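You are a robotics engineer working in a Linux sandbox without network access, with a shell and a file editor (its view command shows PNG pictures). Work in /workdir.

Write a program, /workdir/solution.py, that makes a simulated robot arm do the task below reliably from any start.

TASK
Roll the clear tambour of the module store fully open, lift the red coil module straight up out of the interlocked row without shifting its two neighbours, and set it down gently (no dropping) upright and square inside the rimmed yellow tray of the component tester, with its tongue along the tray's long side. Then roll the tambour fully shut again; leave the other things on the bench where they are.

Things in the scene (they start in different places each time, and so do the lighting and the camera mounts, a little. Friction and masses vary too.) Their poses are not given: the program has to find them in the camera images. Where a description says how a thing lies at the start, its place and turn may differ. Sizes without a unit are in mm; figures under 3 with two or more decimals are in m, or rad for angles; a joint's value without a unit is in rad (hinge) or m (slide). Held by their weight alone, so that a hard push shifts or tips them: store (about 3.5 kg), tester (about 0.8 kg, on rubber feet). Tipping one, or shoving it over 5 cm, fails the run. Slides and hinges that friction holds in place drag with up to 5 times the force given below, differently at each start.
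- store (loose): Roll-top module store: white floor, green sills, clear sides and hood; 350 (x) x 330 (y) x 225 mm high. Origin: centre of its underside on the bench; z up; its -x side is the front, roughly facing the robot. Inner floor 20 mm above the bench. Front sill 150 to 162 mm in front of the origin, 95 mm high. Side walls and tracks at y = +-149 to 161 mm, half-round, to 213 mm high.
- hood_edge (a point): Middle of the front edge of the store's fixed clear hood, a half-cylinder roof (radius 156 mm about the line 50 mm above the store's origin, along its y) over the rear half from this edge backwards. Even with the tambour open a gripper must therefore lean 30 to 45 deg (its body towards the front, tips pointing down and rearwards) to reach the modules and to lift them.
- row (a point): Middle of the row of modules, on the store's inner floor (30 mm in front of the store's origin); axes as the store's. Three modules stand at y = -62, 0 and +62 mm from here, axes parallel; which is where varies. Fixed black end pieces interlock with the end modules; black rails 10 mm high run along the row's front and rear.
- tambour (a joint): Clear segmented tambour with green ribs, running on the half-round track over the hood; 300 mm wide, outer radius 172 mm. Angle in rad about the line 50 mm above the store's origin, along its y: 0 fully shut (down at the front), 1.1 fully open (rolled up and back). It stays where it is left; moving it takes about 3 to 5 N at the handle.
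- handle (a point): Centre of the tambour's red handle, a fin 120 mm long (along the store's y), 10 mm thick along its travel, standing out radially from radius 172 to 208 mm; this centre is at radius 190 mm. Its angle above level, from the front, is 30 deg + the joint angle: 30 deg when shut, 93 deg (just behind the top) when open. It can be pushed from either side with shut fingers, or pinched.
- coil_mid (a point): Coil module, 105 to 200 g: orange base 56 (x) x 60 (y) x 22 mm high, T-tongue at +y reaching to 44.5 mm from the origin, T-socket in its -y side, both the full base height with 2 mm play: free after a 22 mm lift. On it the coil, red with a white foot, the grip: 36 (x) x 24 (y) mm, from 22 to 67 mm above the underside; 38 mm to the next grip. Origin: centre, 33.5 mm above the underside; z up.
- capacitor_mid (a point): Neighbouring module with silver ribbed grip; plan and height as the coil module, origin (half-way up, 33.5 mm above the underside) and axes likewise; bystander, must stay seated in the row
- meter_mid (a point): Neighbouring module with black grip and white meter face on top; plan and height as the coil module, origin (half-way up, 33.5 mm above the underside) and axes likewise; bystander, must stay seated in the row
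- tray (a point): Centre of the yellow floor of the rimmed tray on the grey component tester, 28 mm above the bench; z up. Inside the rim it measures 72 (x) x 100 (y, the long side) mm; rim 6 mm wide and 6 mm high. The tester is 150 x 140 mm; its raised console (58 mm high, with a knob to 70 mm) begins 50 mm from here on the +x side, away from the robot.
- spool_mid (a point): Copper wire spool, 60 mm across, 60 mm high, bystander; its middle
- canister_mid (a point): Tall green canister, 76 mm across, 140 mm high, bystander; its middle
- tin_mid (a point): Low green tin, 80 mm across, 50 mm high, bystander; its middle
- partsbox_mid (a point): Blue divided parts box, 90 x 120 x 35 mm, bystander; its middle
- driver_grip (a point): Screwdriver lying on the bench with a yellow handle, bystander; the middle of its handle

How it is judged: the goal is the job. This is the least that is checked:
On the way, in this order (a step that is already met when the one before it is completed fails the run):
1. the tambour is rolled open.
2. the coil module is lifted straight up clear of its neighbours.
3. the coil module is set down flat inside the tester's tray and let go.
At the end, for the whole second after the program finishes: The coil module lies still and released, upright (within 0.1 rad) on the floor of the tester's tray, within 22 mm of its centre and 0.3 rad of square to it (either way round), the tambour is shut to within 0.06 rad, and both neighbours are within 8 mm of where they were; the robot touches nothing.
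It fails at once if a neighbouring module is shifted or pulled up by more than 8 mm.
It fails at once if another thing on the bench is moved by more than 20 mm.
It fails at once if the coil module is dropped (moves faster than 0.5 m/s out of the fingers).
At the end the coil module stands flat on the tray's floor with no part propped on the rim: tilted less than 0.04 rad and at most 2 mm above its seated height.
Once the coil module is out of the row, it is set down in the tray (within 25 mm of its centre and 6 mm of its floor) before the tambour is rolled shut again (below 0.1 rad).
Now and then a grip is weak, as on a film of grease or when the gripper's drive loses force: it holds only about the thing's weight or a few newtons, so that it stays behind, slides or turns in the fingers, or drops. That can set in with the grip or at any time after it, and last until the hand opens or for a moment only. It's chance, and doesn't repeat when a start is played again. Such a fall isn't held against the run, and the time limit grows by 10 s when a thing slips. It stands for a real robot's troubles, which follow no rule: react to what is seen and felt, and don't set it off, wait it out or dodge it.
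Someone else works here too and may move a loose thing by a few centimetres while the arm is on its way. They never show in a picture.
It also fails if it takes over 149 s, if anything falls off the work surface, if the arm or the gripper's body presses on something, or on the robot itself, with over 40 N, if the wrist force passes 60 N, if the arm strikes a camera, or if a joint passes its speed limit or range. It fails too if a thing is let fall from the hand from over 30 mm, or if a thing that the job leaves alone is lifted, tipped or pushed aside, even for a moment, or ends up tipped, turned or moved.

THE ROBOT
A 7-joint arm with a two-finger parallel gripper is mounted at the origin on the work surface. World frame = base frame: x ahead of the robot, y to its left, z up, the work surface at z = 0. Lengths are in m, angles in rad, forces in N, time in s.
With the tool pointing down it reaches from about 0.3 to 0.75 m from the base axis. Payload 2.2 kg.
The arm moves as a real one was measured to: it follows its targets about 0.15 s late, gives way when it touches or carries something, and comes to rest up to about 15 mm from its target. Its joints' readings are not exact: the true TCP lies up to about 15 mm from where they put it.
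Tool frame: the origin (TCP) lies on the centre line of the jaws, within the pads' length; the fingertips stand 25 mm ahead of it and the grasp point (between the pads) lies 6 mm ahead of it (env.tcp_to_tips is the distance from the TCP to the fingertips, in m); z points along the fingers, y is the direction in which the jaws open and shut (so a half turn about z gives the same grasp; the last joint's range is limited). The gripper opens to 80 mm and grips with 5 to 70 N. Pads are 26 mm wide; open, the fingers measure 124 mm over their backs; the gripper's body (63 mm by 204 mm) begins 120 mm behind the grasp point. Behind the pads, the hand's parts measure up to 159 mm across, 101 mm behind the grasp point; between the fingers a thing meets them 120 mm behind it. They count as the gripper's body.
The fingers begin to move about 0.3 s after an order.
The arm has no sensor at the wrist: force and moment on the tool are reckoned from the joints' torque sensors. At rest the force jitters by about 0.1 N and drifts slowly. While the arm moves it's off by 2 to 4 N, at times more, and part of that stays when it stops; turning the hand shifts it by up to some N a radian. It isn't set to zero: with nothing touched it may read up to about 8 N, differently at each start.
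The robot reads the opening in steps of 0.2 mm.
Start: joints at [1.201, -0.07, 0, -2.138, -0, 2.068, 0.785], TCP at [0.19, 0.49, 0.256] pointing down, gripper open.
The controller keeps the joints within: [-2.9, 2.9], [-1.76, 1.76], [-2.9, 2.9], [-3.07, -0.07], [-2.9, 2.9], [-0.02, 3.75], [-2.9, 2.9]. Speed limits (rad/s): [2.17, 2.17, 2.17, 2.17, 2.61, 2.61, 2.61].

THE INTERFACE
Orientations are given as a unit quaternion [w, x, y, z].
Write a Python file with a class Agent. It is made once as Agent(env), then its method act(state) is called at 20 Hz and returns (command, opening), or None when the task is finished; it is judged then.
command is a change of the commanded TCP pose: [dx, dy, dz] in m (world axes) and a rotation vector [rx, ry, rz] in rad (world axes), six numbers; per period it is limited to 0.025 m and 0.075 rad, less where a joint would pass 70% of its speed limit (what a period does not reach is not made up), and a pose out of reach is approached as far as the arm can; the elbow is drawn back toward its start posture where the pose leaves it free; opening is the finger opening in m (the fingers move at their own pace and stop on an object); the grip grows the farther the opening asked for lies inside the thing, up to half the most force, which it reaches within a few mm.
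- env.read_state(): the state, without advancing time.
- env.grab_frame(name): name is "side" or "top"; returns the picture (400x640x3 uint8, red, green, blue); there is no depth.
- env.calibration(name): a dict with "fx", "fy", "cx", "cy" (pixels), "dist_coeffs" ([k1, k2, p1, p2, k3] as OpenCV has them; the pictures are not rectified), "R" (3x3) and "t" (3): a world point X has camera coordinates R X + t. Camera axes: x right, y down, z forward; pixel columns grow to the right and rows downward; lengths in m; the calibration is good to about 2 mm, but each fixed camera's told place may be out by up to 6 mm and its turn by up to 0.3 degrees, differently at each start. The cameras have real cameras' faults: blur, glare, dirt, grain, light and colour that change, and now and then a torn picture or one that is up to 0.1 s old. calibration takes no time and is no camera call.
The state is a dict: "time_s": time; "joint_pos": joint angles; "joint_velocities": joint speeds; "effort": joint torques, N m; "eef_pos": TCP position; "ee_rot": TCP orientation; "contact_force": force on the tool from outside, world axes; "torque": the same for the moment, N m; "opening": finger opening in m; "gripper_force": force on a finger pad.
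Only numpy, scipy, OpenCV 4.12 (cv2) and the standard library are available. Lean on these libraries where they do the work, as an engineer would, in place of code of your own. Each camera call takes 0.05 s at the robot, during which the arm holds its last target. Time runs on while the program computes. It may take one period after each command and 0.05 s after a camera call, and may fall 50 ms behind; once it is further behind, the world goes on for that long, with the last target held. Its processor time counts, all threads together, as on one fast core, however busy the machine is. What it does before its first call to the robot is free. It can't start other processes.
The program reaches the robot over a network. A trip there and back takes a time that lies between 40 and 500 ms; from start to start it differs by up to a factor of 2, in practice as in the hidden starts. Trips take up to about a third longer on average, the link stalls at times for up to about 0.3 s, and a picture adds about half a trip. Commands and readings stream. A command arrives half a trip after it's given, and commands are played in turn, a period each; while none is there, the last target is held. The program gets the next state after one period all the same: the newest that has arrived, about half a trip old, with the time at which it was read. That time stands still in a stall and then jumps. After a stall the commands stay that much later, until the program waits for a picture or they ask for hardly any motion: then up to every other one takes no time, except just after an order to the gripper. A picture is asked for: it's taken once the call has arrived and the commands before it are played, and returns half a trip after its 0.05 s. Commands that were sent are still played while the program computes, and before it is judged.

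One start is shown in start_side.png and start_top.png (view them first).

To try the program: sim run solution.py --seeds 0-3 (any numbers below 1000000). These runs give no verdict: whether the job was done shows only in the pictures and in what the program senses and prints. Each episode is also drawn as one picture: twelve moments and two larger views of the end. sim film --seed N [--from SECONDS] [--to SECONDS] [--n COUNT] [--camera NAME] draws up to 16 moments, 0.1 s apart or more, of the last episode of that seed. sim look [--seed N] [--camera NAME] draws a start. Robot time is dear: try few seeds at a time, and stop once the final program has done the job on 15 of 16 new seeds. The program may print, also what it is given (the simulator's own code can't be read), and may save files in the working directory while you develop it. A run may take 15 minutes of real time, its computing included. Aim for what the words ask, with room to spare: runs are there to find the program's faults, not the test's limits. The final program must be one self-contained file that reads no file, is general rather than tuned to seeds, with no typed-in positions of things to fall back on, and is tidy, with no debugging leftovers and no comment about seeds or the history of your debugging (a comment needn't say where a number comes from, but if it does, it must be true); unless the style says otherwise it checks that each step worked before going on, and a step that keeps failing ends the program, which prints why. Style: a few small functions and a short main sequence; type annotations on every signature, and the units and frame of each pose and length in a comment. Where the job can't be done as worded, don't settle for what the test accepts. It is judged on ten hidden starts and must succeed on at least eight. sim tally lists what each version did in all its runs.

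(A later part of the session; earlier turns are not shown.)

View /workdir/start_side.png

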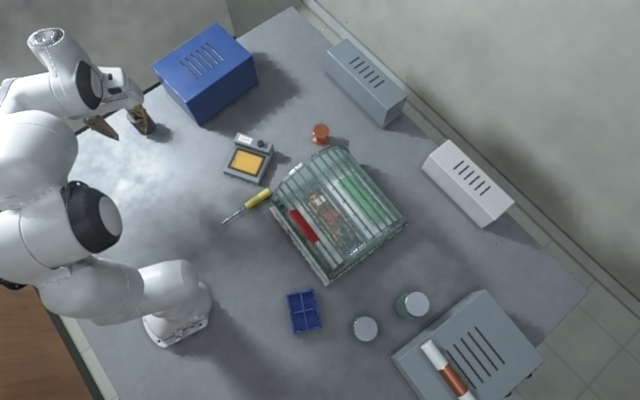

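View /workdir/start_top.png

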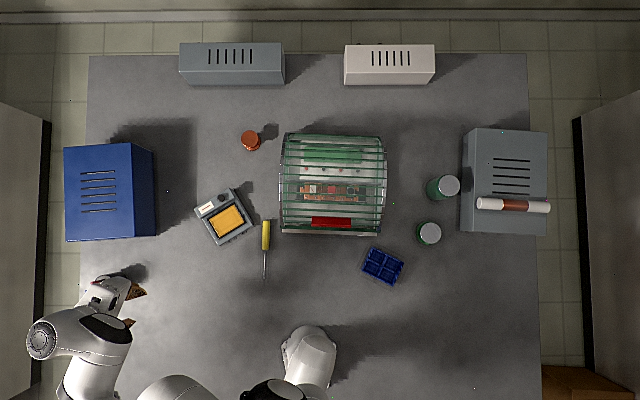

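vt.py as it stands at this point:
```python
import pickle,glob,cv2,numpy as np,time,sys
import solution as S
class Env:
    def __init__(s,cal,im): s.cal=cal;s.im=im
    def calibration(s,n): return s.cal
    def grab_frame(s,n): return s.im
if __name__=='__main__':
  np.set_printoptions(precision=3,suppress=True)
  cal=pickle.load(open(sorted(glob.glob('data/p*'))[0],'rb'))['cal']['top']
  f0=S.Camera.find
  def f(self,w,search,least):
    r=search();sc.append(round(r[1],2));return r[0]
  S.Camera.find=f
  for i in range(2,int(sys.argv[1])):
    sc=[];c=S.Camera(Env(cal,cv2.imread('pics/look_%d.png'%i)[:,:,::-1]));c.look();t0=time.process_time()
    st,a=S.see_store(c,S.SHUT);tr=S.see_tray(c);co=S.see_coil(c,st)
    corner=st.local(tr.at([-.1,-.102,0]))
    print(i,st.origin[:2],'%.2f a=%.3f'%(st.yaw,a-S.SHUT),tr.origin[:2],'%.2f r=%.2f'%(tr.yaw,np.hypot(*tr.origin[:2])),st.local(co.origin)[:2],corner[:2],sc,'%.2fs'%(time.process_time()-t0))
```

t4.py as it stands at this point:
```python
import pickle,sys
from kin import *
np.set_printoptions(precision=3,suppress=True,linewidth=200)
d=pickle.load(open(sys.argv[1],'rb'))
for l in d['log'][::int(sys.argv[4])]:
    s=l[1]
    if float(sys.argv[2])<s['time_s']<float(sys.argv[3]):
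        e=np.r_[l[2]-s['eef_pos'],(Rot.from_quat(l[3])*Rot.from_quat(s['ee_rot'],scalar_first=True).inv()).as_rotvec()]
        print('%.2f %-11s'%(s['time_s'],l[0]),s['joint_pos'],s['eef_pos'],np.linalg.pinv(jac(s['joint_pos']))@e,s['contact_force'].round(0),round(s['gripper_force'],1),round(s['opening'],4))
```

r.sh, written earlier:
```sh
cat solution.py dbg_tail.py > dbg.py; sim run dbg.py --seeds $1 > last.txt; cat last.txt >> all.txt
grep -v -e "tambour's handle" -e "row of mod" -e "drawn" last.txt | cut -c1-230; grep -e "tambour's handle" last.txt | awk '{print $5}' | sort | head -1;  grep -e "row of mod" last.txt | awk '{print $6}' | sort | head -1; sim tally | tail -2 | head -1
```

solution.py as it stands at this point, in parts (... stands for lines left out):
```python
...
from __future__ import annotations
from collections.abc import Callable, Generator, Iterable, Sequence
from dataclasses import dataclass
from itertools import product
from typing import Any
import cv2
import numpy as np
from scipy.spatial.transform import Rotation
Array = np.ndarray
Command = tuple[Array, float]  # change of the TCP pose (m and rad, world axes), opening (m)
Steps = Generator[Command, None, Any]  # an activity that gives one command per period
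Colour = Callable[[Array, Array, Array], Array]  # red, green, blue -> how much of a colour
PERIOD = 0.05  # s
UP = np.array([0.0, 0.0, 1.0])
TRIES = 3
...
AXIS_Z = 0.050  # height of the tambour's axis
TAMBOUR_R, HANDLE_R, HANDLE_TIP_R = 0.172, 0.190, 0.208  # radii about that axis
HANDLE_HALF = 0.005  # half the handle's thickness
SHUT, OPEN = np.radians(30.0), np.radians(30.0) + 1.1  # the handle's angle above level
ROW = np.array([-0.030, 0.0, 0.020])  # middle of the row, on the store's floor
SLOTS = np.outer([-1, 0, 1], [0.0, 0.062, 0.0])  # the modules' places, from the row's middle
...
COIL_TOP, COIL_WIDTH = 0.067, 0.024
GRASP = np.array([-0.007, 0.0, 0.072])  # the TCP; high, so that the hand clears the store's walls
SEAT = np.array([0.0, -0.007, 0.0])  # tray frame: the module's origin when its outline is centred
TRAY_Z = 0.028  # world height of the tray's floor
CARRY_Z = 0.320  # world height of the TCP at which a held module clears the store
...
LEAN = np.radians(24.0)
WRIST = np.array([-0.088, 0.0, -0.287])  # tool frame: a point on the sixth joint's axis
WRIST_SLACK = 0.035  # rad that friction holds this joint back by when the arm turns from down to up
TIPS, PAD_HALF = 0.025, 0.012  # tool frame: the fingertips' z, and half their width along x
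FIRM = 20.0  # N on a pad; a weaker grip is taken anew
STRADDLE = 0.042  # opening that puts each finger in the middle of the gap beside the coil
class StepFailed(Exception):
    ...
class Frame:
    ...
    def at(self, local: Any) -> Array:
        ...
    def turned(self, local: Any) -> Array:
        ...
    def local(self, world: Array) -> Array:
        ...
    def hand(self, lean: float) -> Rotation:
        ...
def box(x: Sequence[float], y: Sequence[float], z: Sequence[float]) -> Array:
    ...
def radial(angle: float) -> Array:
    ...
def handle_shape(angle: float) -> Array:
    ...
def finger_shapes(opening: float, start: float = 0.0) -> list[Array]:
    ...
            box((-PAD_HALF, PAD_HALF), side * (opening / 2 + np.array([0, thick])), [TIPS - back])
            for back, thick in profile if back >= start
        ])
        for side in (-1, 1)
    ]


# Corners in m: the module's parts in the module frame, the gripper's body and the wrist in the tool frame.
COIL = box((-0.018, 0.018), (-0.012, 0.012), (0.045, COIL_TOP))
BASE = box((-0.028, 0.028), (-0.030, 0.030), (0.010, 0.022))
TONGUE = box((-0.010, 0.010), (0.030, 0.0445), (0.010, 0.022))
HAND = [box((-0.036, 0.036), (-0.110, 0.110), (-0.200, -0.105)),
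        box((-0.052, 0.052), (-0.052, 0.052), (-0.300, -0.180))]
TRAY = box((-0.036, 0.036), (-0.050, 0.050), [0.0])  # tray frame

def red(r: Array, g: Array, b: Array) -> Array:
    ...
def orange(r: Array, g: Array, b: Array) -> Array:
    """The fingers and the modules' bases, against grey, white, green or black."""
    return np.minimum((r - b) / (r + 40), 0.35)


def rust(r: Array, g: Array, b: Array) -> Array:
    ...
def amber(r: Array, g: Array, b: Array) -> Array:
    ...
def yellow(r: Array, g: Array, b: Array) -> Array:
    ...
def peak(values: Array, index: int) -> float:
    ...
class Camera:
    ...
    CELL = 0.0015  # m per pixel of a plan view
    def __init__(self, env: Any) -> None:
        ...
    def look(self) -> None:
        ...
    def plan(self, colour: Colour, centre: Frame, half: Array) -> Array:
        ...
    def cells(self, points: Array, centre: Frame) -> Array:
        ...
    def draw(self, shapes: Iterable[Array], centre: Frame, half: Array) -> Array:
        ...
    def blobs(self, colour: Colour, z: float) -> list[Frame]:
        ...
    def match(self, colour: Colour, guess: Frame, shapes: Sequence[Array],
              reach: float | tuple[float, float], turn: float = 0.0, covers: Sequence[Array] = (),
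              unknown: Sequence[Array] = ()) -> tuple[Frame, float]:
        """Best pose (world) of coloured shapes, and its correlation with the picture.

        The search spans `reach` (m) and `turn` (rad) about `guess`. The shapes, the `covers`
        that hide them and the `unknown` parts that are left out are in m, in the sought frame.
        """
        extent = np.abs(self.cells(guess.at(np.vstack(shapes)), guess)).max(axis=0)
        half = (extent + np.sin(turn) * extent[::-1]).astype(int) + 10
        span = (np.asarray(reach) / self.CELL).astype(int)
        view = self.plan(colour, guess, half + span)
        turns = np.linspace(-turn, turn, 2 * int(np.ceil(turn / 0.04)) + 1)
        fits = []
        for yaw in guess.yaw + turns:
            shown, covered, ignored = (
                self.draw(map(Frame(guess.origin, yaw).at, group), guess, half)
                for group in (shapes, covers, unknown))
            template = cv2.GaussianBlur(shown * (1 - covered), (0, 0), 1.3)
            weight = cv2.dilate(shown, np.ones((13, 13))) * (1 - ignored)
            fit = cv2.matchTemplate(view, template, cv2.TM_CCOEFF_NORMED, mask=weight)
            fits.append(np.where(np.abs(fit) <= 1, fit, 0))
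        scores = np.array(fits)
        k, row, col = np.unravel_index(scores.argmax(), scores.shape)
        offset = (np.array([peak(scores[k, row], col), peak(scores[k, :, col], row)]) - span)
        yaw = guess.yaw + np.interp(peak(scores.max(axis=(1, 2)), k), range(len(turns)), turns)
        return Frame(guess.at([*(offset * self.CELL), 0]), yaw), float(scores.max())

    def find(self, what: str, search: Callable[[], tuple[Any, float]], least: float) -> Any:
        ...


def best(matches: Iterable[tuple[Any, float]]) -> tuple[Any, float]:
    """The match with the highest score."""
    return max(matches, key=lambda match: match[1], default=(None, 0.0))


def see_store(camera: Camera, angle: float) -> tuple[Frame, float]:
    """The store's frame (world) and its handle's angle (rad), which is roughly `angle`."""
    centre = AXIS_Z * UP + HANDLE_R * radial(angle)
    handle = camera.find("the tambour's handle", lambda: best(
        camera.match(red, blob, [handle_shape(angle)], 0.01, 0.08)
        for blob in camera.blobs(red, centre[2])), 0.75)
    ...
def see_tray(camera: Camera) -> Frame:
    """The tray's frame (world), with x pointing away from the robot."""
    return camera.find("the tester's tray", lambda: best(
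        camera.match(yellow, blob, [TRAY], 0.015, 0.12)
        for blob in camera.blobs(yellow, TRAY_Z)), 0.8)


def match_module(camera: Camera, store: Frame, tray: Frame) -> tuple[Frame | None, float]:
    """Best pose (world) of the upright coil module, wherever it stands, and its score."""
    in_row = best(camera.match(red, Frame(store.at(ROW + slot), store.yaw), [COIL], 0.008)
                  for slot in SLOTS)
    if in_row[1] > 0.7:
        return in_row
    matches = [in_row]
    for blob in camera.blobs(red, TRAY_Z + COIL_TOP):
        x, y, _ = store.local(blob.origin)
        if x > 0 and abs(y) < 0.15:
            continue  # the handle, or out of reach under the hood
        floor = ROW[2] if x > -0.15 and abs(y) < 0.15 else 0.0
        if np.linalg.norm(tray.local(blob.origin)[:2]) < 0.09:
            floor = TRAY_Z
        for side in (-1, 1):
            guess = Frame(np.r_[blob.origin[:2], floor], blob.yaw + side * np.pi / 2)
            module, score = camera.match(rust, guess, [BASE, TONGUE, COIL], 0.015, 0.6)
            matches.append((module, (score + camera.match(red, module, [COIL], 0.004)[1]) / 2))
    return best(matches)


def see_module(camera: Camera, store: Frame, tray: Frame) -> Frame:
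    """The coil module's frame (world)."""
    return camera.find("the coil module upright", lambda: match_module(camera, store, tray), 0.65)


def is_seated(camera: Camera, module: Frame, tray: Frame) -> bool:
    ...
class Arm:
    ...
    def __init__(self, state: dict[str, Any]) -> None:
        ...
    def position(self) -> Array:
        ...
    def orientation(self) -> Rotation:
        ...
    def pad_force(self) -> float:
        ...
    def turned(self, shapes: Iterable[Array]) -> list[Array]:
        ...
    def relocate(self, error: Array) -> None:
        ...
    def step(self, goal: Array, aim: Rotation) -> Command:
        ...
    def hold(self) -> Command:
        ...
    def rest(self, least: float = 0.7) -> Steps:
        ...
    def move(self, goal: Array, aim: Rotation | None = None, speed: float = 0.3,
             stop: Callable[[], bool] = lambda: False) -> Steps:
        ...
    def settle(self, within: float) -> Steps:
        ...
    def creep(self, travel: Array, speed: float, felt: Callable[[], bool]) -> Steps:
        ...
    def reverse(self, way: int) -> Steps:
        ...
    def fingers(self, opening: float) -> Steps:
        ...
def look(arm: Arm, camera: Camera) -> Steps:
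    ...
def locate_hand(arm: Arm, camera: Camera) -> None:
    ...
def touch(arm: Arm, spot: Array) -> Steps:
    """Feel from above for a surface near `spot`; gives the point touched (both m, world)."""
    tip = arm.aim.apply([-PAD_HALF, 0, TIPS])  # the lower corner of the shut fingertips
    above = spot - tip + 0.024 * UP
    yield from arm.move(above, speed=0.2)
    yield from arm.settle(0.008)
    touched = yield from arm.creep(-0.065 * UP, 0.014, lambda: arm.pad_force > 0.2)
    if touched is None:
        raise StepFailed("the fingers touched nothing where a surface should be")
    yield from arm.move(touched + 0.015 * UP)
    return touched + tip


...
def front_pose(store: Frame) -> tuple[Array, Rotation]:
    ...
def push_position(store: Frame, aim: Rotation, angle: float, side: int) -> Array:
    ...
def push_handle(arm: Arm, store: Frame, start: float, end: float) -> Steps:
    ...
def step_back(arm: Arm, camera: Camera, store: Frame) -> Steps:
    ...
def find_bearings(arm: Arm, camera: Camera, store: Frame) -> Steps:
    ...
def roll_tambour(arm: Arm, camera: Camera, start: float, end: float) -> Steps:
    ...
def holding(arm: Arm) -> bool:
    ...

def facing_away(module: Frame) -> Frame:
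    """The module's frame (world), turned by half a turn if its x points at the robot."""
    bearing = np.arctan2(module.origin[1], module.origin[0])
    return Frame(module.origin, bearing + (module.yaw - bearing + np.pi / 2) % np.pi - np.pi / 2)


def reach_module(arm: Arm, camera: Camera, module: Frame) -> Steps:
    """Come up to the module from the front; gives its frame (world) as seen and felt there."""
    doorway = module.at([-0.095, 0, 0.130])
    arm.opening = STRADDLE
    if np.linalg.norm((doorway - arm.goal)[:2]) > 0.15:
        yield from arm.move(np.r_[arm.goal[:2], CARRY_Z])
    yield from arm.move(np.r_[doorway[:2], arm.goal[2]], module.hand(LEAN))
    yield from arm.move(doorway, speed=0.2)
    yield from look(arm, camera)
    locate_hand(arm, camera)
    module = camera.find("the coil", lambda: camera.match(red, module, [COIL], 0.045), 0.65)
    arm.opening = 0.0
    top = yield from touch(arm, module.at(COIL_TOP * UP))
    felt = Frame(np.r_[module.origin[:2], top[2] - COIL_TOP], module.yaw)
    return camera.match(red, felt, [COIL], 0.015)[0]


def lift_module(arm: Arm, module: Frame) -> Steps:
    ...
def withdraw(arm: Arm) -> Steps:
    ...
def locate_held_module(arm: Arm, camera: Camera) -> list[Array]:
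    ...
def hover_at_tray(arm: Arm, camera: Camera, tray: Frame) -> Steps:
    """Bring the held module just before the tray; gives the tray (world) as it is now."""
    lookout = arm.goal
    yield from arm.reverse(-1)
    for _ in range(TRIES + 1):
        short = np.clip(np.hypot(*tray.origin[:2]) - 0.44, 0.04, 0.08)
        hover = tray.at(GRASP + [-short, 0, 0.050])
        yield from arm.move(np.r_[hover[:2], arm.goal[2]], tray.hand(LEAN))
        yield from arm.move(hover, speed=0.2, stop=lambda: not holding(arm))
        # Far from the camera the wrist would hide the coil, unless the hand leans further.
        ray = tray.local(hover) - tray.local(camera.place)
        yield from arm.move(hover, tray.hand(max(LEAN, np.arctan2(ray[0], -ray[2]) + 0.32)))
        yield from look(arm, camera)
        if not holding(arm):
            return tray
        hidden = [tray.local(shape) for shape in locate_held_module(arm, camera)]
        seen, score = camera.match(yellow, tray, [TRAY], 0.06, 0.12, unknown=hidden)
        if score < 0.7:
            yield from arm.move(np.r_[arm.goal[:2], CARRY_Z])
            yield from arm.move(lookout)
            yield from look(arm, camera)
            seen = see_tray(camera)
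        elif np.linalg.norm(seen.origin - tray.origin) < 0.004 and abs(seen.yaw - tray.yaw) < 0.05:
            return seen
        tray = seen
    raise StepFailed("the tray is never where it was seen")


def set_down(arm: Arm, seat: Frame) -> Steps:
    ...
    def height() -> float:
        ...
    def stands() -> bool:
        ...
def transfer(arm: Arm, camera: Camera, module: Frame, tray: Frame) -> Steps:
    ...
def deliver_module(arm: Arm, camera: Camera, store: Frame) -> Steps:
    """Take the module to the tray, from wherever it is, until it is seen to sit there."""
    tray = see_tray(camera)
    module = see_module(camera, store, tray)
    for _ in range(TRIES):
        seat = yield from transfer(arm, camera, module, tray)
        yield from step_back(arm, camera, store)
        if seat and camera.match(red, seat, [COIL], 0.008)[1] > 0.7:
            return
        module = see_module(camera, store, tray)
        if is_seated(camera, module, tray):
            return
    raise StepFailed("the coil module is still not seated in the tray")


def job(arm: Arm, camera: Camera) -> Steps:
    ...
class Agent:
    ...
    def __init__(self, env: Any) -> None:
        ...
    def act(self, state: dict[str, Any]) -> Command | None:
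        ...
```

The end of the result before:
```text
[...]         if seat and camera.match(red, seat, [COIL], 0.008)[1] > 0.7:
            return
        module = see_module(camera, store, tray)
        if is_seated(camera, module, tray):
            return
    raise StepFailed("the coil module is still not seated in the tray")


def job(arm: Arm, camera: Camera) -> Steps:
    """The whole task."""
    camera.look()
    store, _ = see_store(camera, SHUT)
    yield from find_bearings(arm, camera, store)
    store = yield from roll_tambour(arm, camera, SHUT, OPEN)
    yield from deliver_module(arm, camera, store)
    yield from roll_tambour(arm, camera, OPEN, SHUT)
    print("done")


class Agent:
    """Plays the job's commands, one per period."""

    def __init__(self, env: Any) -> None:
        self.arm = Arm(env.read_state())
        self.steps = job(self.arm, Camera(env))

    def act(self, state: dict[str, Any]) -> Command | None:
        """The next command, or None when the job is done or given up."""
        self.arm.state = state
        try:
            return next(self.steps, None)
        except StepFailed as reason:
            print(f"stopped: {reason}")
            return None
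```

```bash
cd /workdir; python3 - <<'E'
s=open('solution.py').read()
def rep(a,b):
    global s
    assert s.count(a)==1,(a,s.count(a));s=s.replace(a,b)
rep("speed=0.2, stop=lambda: not holding(arm))","speed=0.2)")
rep("# Corners in m: the module's parts in the module frame, the gripper's body and the wrist in the tool frame.\n","# Corners in m: the module's parts (module frame), the gripper's body and the wrist (tool frame).\n")
rep('"""The fingers and the modules\' bases,','"""The modules\' bases,')
rep("tuple[Frame | None, float]","tuple[Frame, float]")
open('solution.py','w').write(s)
E
cat > inj.py <<'E'

_B=Agent
class Agent(_B):
    n=0;k=0
    def act(s,state):
        tag=_tag()
        if MODE=='weak' and s.n<14 and state['gripper_force']>30 and tag.startswith('lift_.') and not tag.endswith('finge'): s.n+=1;state=dict(state,gripper_force=6.)
        if MODE=='weak' and tag=='finge.rest' and 0<s.n<14: s.n=14
        r=super().act(state)
        if r is None: return r
        if MODE=='drop' and s.n<8 and (s.n or (state['gripper_force']>30 and s.arm.goal[2]>.15)): s.n+=1;return r[0],.034
        return r
if MODE=='rim':
    _sd=set_down
    def set_down(arm,seat):
        global set_down
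        set_down=_sd
        return (yield from _sd(arm,Frame(seat.at([-.014,0,0]),seat.yaw)))
E
for m in "weak 104" "drop 105" "rim 106"; do set -- $m; (cat solution.py dbg_tail.py; echo "MODE='$1'"; cat inj.py) > inj_$1.py; sim run inj_$1.py --seeds $2 | grep -v -e "s handle" -e "row of" -e "^ *bias"; done; sim tally | tail -4
cat > tear.py <<'E'
import pickle,glob,cv2,numpy as np
n=0
for f in sorted(glob.glob('data/r*')):
    P=[cv2.GaussianBlur(s['pic'].astype('f4').mean(2),(0,0),1) for s in pickle.load(open(f,'rb'))['shots']];M=np.median(P,0).astype('f4')
    for i,p in enumerate(P):
        n+=1;sh=[]
        for y in range(20,300,20):
            r=cv2.matchTemplate(p[y-4:y+24,470:640],M[y:y+20,485:625],cv2.TM_CCOEFF_NORMED);a=np.unravel_index(r.argmax(),r.shape);sh.append(int(a[1]-15))
        if np.abs(sh).max()>1: print(f,i,sh)
print(n)
E
python3 tear.py
```

```text
seed 104: ran (95.19 s, 0.18 s of it while the program computed)
  peaks (forces smoothed over 0.04 s; joint_speed as a share of its limit): {'wrist_N': 8.33, 'joint_speed': 0.39}
  printed:
       11.6 the fingers            0.98 [416.8 -62.9 232.2] 0.0
       11.6 the fingers            0.97 [417.1 -63.1 231.6] 0.0
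    tambour at 1.108 rad
       28.6 the tester's tray      0.96 [497.4 339.8  28. ] 0.535
       28.6 the coil module upright 0.98 [635.7 -47.7  20. ] -0.173
       31.9 the fingers            0.93 [538.9 -33.2 148. ] 0.0
       31.9 the coil               0.97 [635.6 -47.6  20. ] -0.173
    the grip is weak: gripping again
       59.4 the held coil          0.96 [428.  287.9 147. ] 0.0
       75.0 the fingers            0.98 [429.1 -66.9 228.5] 0.0
    tambour at 0.019 rad
    done
    data/r215507211.pkl
seed 104 drawn, picture: /workdir/pics/film_30_104.png
1 run
seed 105: stopped at 62.28 s: the force at the wrist passed 60 N (62.28 s, 0.46 s of it while the program computed)
  peaks (forces smoothed over 0.04 s; joint_speed as a share of its limit): {'wrist_N': 60.68, 'joint_speed': 0.39}
  printed:
       12.0 the fingers            0.98 [400.1 -85.8 232.6] 0.0
       12.0 the fingers            0.98 [400.  -86.  232.6] 0.0
    tambour at 1.099 rad
       28.9 the tester's tray      0.96 [555.  368.3  28. ] 0.694
       28.9 the coil module upright 0.98 [ 590.4 -175.8   20. ] -0.053
       32.4 the fingers            0.96 [ 491.7 -169.   147.8] 0.0
       32.4 the coil               0.98 [ 590.4 -175.8   20. ] -0.053
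    the module is not in the fingers: looking for it
       55.5 the coil module upright 0.73 [ 602.6 -182.7   20. ] -1.553
    stopped: the arm has run into something
    data/r215555811.pkl
seed 105 drawn, picture: /workdir/pics/film_31_105.png
1 run
seed 106: ran (141.23 s, 0.55 s of it while the program computed)
  peaks (forces smoothed over 0.04 s; joint_speed as a share of its limit): {'wrist_N': 10.82, 'joint_speed': 0.38}
  printed:
       12.5 the fingers            0.98 [ 416.6 -159.5  232.2] 0.0
       12.5 the fingers            0.98 [ 416.6 -159.6  232.1] 0.0
    tambour at 1.105 rad
       27.9 the tester's tray      0.97 [501.2 295.6  28. ] 0.602
       27.9 the coil module upright 0.96 [ 618.7 -173.6   20. ] -0.066
       31.4 the fingers            0.98 [ 520.5 -167.9  148.1] 0.0
       31.4 the coil               0.97 [ 618.6 -173.2   20. ] -0.066
       57.5 the held coil          0.96 [433.4 236.2 147.5] 0.0
       75.7 the coil module upright 0.86 [493.1 284.6  28. ] 0.572
       82.2 the fingers            0.94 [412.  231.  153.2] 0.0
       82.2 the coil               0.90 [497.2 286.6  28. ] 0.572
      103.0 the held coil          0.96 [435.2 248.6 147. ] 0.0
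      119.8 the fingers            0.98 [ 418.4 -154.2  230.6] 0.0
    tambour at 0.001 rad
    done
    data/r215658806.pkl
seed 106 drawn, picture: /workdir/pics/film_32_106.png
1 run
version 10, inj_weak.py: 1 runs, on seeds 104; peak wrist force 8 N, highest fall 0 mm, largest shift of a thing to be left alone 0 mm
version 11, inj_drop.py: 1 runs, on seeds 105; peak wrist force 61 N, highest fall 22 mm, largest shift of a thing to be left alone 10 mm
version 12, inj_rim.py: 1 runs, on seeds 106; peak wrist force 11 N, highest fall 0 mm, largest shift of a thing to be left alone 1 mm
The program as it stands hasn't run.
data/r214895772.pkl 4 [0, 0, 0, 0, -7, 0, 0, 0, 0, 0, 0, 0, 0, 0]
data/r215259733.pkl 3 [0, 1, 0, 1, -7, 0, 0, 0, 0, 0, 0, 0, 0, 0]
data/r215259733.pkl 5 [0, 0, 0, 1, -7, 0, 0, 0, 0, 0, 0, 0, 0, 0]
213
```

```bash
cd /workdir; cat > t9.py <<'E'
from vt import *
d=pickle.load(open(sys.argv[1],'rb'));c=S.Camera(Env(d['cal'],None));T=[]
F=S.Frame(np.array([*map(float,sys.argv[2:4]),.06]),float(sys.argv[4]));h=np.array([70,100])
for i in map(int,sys.argv[5:]):
    c.picture=d['shots'][i]['pic'].astype('f4')
    T.append(np.hstack([np.dstack([c.plan(lambda r,g,b:(b,g,r)[i],F,h) for i in range(3)]),np.dstack([c.plan(S.red,F,h)*400]*3)]))
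    print([(m['colour'],round(m['score'],2),m['res'][0].round(3),round(m['res'][1],2)) for m in d['matches'] if m['shot']==i])
cv2.imwrite('z.png',cv2.resize(np.hstack(T).clip(0,255).astype('u1'),None,fx=3,fy=3,interpolation=cv2.INTER_CUBIC))
E
python3 t9.py data/r215555811.pkl .59 -.12 -.053 2 4; sim film --seed 105 --from 47 --to 51 --n 8 --camera side
```

View /workdir/z.png

```text
[('red', 0.92, array([ 0.633, -0.116,  0.24 ]), np.float64(-0.05)), ('red', 0.28, array([ 0.572, -0.159,  0.24 ]), np.float64(-1.65)), ('orange', 0.91, array([ 0.593, -0.112,  0.02 ]), np.float64(-0.05)), ('yellow', 0.57, array([ 0.591, -0.115,  0.028]), np.float64(-0.02)), ('yellow', 0.96, array([0.555, 0.368, 0.028]), np.float64(0.69)), ('yellow', 0.61, array([ 0.392, -0.12 ,  0.028]), np.float64(0.05)), ('red', 0.98, array([ 0.59 , -0.176,  0.02 ]), np.float64(-0.05)), ('red', 0.1, array([ 0.601, -0.105,  0.02 ]), np.float64(-0.05)), ('red', 0.18, array([ 0.604, -0.043,  0.02 ]), np.float64(-0.05))]
[('red', 0.47, array([ 0.597, -0.181,  0.02 ]), np.float64(-0.05)), ('red', 0.23, array([ 0.601, -0.105,  0.02 ]), np.float64(-0.05)), ('red', 0.2, array([ 0.604, -0.043,  0.02 ]), np.float64(-0.05)), ('rust', 0.66, array([ 0.603, -0.183,  0.02 ]), np.float64(-1.55)), ('red', 0.81, array([ 0.606, -0.181,  0.02 ]), np.float64(-1.55)), ('rust', 0.64, array([ 0.602, -0.181,  0.02 ]), np.float64(1.64)), ('red', 0.76, array([ 0.605, -0.181,  0.02 ]), np.float64(1.64)), ('rust', 0.57, array([ 0.598, -0.153,  0.02 ]), np.float64(-2.96)), ('red', 0.02, array([ 0.6  , -0.149,  0.02 ]), np.float64(-2.96)), ('rust', 0.48, array([ 0.597, -0.154,  0.02 ]), np.float64(0.96)), ('red', -0.03, array([ 0.596, -0.15 ,  0.02 ]), np.float64(0.96))]
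picture: /workdir/pics/part_0_105.png
```

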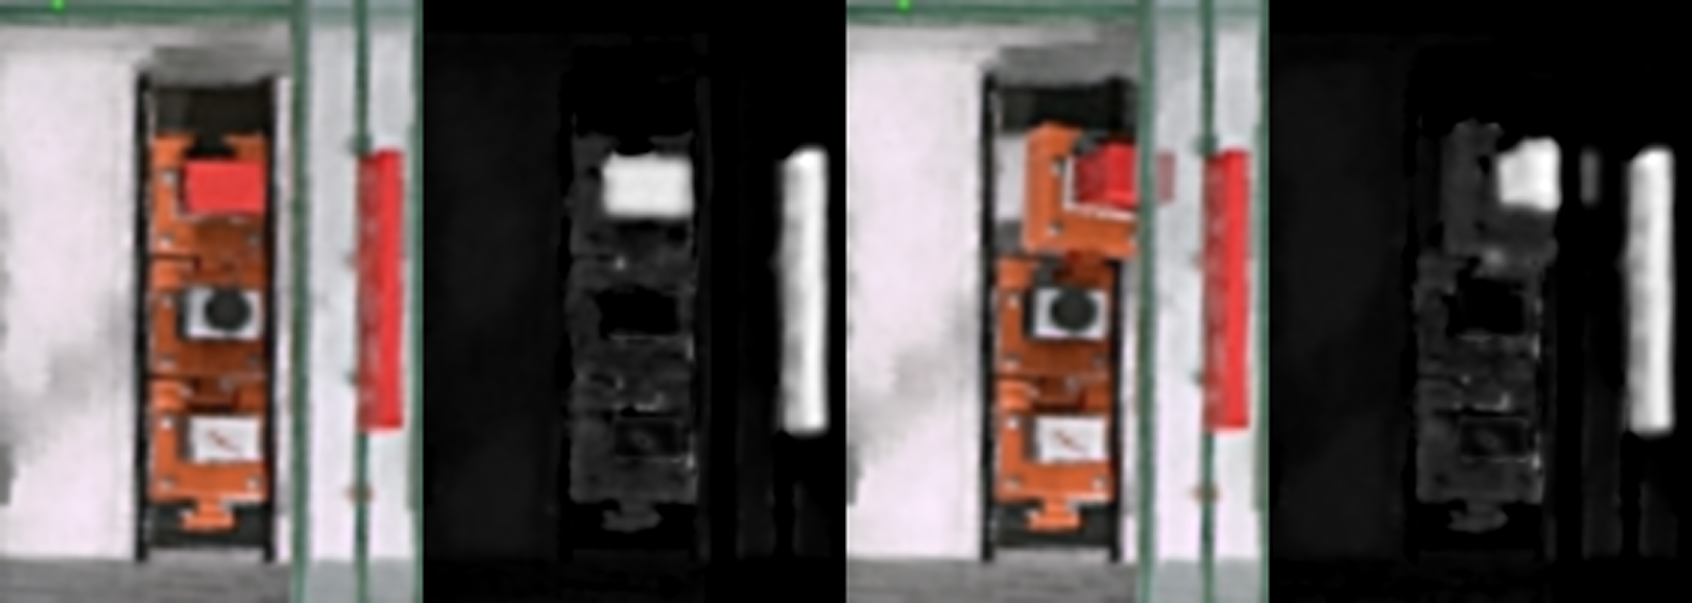

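```bash
cd /workdir; python3 - <<'E'
s=open('solution.py').read()
def rep(a,b):
    global s
    assert s.count(a)==1,(a,s.count(a));s=s.replace(a,b)
def cut(a,b,new):
    global s
    i=s.index(a);j=s.index(b,i);s=s[:i]+new+s[j:]
cut("def match_module","def see_module",'''def in_store(store: Frame, point: Array) -> bool:
    """Whether a point (m, world) lies over the store's footprint."""
    return bool(np.all(np.abs(store.local(point)[:2]) < 0.175))


def match_module(camera: Camera, store: Frame, tray: Frame) -> tuple[Frame, float]:
    """Best pose (world) of the upright coil module, wherever it stands, and its score."""
    matches = [camera.match(red, Frame(store.at(ROW + slot), store.yaw), [COIL], 0.008)
               for slot in SLOTS]
    if best(matches)[1] > 0.7:
        return best(matches)
    for blob in camera.blobs(red, TRAY_Z + COIL_TOP):
        if not in_store(store, blob.origin):
            floor = TRAY_Z if np.linalg.norm(tray.local(blob.origin)[:2]) < 0.09 else 0.0
            for side in (-1, 1):
                guess = Frame(np.r_[blob.origin[:2], floor], blob.yaw + side * np.pi / 2)
                module, score = camera.match(rust, guess, [BASE, TONGUE, COIL], 0.015, 0.6)
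                matches.append((module, (score + camera.match(red, module, [COIL], 0.004)[1]) / 2))
        elif store.local(blob.origin)[0] < 0:  # anything red further back is the handle
            guess = Frame(np.r_[blob.origin[:2], ROW[2]], store.yaw)
            matches.append(camera.match(red, guess, [COIL], 0.015))
    return best(matches)


''')
rep('''def reach_module(''','''def can_reach(store: Frame, module: Frame) -> bool:
    """Whether the hand can get at the module (world) without running into the store."""
    if in_store(store, module.origin):
        return abs(store.local(module.origin)[1]) < 0.085
    sweep = module.at(box((-0.17, -0.03), (-0.10, 0.0, 0.10), [0.0]))  # under the gripper's body
    return not any(in_store(store, point) and store.local(point)[0] > -0.13 for point in sweep)


def reach_module(''')
rep('''        seat = yield from transfer(''','''        if not can_reach(store, facing_away(module)):
            raise StepFailed("the coil module stands too close to the store's wall")
        seat = yield from transfer(''')
open('solution.py','w').write(s)
E
python3 t7.py >/dev/null 2>&1; (cat solution.py dbg_tail.py; echo "MODE='drop'"; cat inj.py) > inj_drop.py;  sim run inj_drop.py --seeds 105 | grep -v -e "s handle" -e "row of" -e "^ *bias"; sed 's/s.arm.goal\[2\]>.15)/s.arm.goal[1]>.2 and s.arm.goal[2]<.16)/' inj_drop.py > inj_drop2.py;  sim run inj_drop2.py --seeds 107 | grep -v -e "s handle" -e "row of" -e "^ *bias"; sim tally | tail -3
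```

```text
seed 105: ran (126.57 s, 0.35 s of it while the program computed)
  peaks (forces smoothed over 0.04 s; joint_speed as a share of its limit): {'wrist_N': 8.95, 'joint_speed': 0.7}; upsets: ['tester was moved 29 mm at 81.4 s']
  printed:
       12.0 the fingers            0.98 [400.1 -85.8 232.6] 0.0
       12.0 the fingers            0.98 [400.  -86.  232.6] 0.0
    tambour at 1.099 rad
       28.9 the tester's tray      0.96 [555.  368.3  28. ] 0.694
       28.9 the coil module upright 0.98 [ 590.6 -175.9   20. ] -0.052
       32.4 the fingers            0.98 [ 492.6 -168.9  147.8] 0.0
       32.4 the coil               0.99 [ 590.4 -175.8   20. ] -0.052
    the module is not in the fingers: looking for it
       55.6 the coil module upright 0.77 [ 604.8 -182.8   20. ] -0.052
       59.3 the fingers            0.97 [ 504.  -177.3  140.6] 0.0
       59.3 the coil               0.77 [ 604.8 -182.5   20. ] -0.052
       83.7 the held coil          0.91 [503.9 319.3 146.1] 0.0
       87.1 the held coil          0.88 [508.5 326.7 147.3] 0.0
      104.2 the coil module upright 0.93 [586.4 379.6  28. ] 0.828
      104.2 the fingers            0.99 [ 383.7 -111.5  228.6] 0.0
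    tambour at -0.005 rad
    done
    data/r215817212.pkl
seed 105 drawn, picture: /workdir/pics/film_33_105.png
1 run
seed 107: ran (68.67 s, 1.28 s of it while the program computed)
  peaks (forces smoothed over 0.04 s; joint_speed as a share of its limit): {'wrist_N': 10.55, 'joint_speed': 0.34}
  printed:
       12.1 the fingers            0.98 [ 391.1 -179.   232.4] 0.0
       12.1 the fingers            0.98 [ 391.2 -179.   232.4] 0.0
    tambour at 1.102 rad
       28.9 the tester's tray      0.96 [540.3 264.3  28. ] 0.448
       28.9 the coil module upright 0.97 [ 592.8 -115.1   20. ] 0.034
       32.4 the fingers            0.97 [ 494.  -122.8  147.9] 0.0
       32.4 the coil               0.98 [ 592.7 -115.    20. ] 0.034
    the module is not in the fingers: looking for it
       63.0 the coil module upright 0.46 [407.4 153.7   0. ] -2.695
       63.0 the coil module upright 0.47 [409.  153.3   0. ] 0.506
       63.0 the coil module upright 0.47 [408.7 153.4   0. ] 0.511
       63.0 the coil module upright 0.47 [409.2 153.2   0. ] -2.621
    stopped: cannot see the coil module upright (match 0.47)
    data/r215871062.pkl
seed 107 drawn, picture: /workdir/pics/film_34_107.png
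1 run
version 13, inj_drop.py: 1 runs, on seeds 105; peak wrist force 9 N, highest fall 22 mm, largest shift of a thing to be left alone 1 mm
version 14, inj_drop2.py: 1 runs, on seeds 107; peak wrist force 11 N, highest fall 28 mm, largest shift of a thing to be left alone 1 mm
The program as it stands hasn't run.
```

```bash
cd /workdir; python3 t9.py data/r215871062.pkl .46 .2 .45 5 >/dev/null; mv z.png a.png; python3 t9.py data/r215817212.pkl .58 .38 .8 -1 > /dev/null; python3 -c "
import cv2,numpy as np
cv2.imwrite('z.png',np.hstack([cv2.imread('a.png'),cv2.imread('z.png')]))"; python3 t4.py data/r215817212.pkl 80 92 8 | cut -c1-100
```

View /workdir/z.png

```text
80.28 hover.move  [ 0.198 -0.304  0.286 -2.35   0.271  2.455  0.396] [0.485 0.281 0.322] [ 0.007  0.
80.69 hover.move  [ 0.236 -0.273  0.267 -2.332  0.25   2.461  0.405] [0.487 0.292 0.318] [ 0.01   0.
81.03 hover.move  [ 0.275 -0.219  0.241 -2.384  0.246  2.557  0.405] [0.487 0.293 0.278] [ 0.014  0.
81.47 hover.move  [ 0.327 -0.101  0.208 -2.474  0.246  2.762  0.405] [0.486 0.292 0.204] [ 0.027  0.
81.90 look.rest   [ 0.367  0.007  0.179 -2.501  0.251  2.899  0.4  ] [0.488 0.292 0.155] [ 0.021 -0.
82.29 look.rest   [ 0.403  0.019  0.171 -2.528  0.451  2.997  0.23 ] [0.491 0.295 0.152] [ 0.016 -0.
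82.70 look.rest   [ 0.431  0.02   0.218 -2.542  0.957  3.099 -0.221] [0.486 0.292 0.152] [ 0.01  -0.
83.97 hover.move  [ 0.457  0.02   0.196 -2.54   0.969  3.101 -0.227] [0.486 0.294 0.153] [ 0.003 -0.
84.37 hover.move  [ 0.459  0.02   0.194 -2.54   0.969  3.101 -0.227] [0.486 0.294 0.153] [ 0.    -0.
84.74 hover.move  [ 0.476  0.025  0.117 -2.529  0.493  3.049  0.169] [0.496 0.301 0.158] [ 0.007  0.
85.17 look.rest   [ 0.484  0.037  0.077 -2.49   0.309  2.963  0.327] [0.499 0.301 0.155] [-0.002 -0.
85.53 look.rest   [ 0.49   0.038  0.093 -2.504  0.488  3.005  0.194] [0.498 0.302 0.154] [-0.001 -0.
85.99 look.rest   [ 0.479  0.044  0.19  -2.505  1.054  3.11  -0.312] [0.492 0.303 0.154] [ 0.006  0.
87.21 set_d.move  [ 0.478  0.046  0.19  -2.502  1.062  3.11  -0.317] [0.493 0.303 0.154] [ 0.016  0.
87.64 set_d.move  [ 0.478  0.046  0.19  -2.502  1.062  3.11  -0.317] [0.493 0.303 0.154] [ 0.063  0.
88.03 set_d.move  [ 0.504  0.063  0.138 -2.486  0.839  3.11  -0.139] [0.508 0.308 0.159] [ 0.203  0.
88.38 set_d.move  [ 0.601  0.144 -0.019 -2.363  0.396  2.997  0.271] [0.537 0.332 0.16 ] [ 0.094  0.
88.79 set_d.move  [ 0.629  0.238 -0.069 -2.2    0.257  2.864  0.408] [0.565 0.351 0.157] [ 0.011  0.
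89.22 settl.rest  [ 0.629  0.266 -0.069 -2.193  0.253  2.862  0.412] [0.563 0.349 0.14 ] [ 0.008  0.
89.64 settl.rest  [ 0.617  0.286 -0.057 -2.193  0.253  2.864  0.412] [0.56  0.348 0.128] [ 0.011  0.
90.03 settl.rest  [ 0.597  0.307 -0.035 -2.192  0.253  2.887  0.412] [0.561 0.348 0.119] [ 0.018 -0.
90.43 settl.rest  [ 0.583  0.307 -0.022 -2.192  0.246  2.887  0.412] [0.561 0.348 0.119] [ 0.021 -0.
90.82 settl.rest  [ 0.571  0.307 -0.011 -2.192  0.236  2.887  0.418] [0.561 0.348 0.119] [ 0.021 -0.
91.22 settl.rest  [ 0.566  0.307 -0.001 -2.192  0.219  2.902  0.453] [0.562 0.352 0.121] [ 0.011 -0.
91.64 set_d.creep [ 0.566  0.307  0.001 -2.192  0.208  2.906  0.472] [0.563 0.354 0.122] [ 0.002  0.
```

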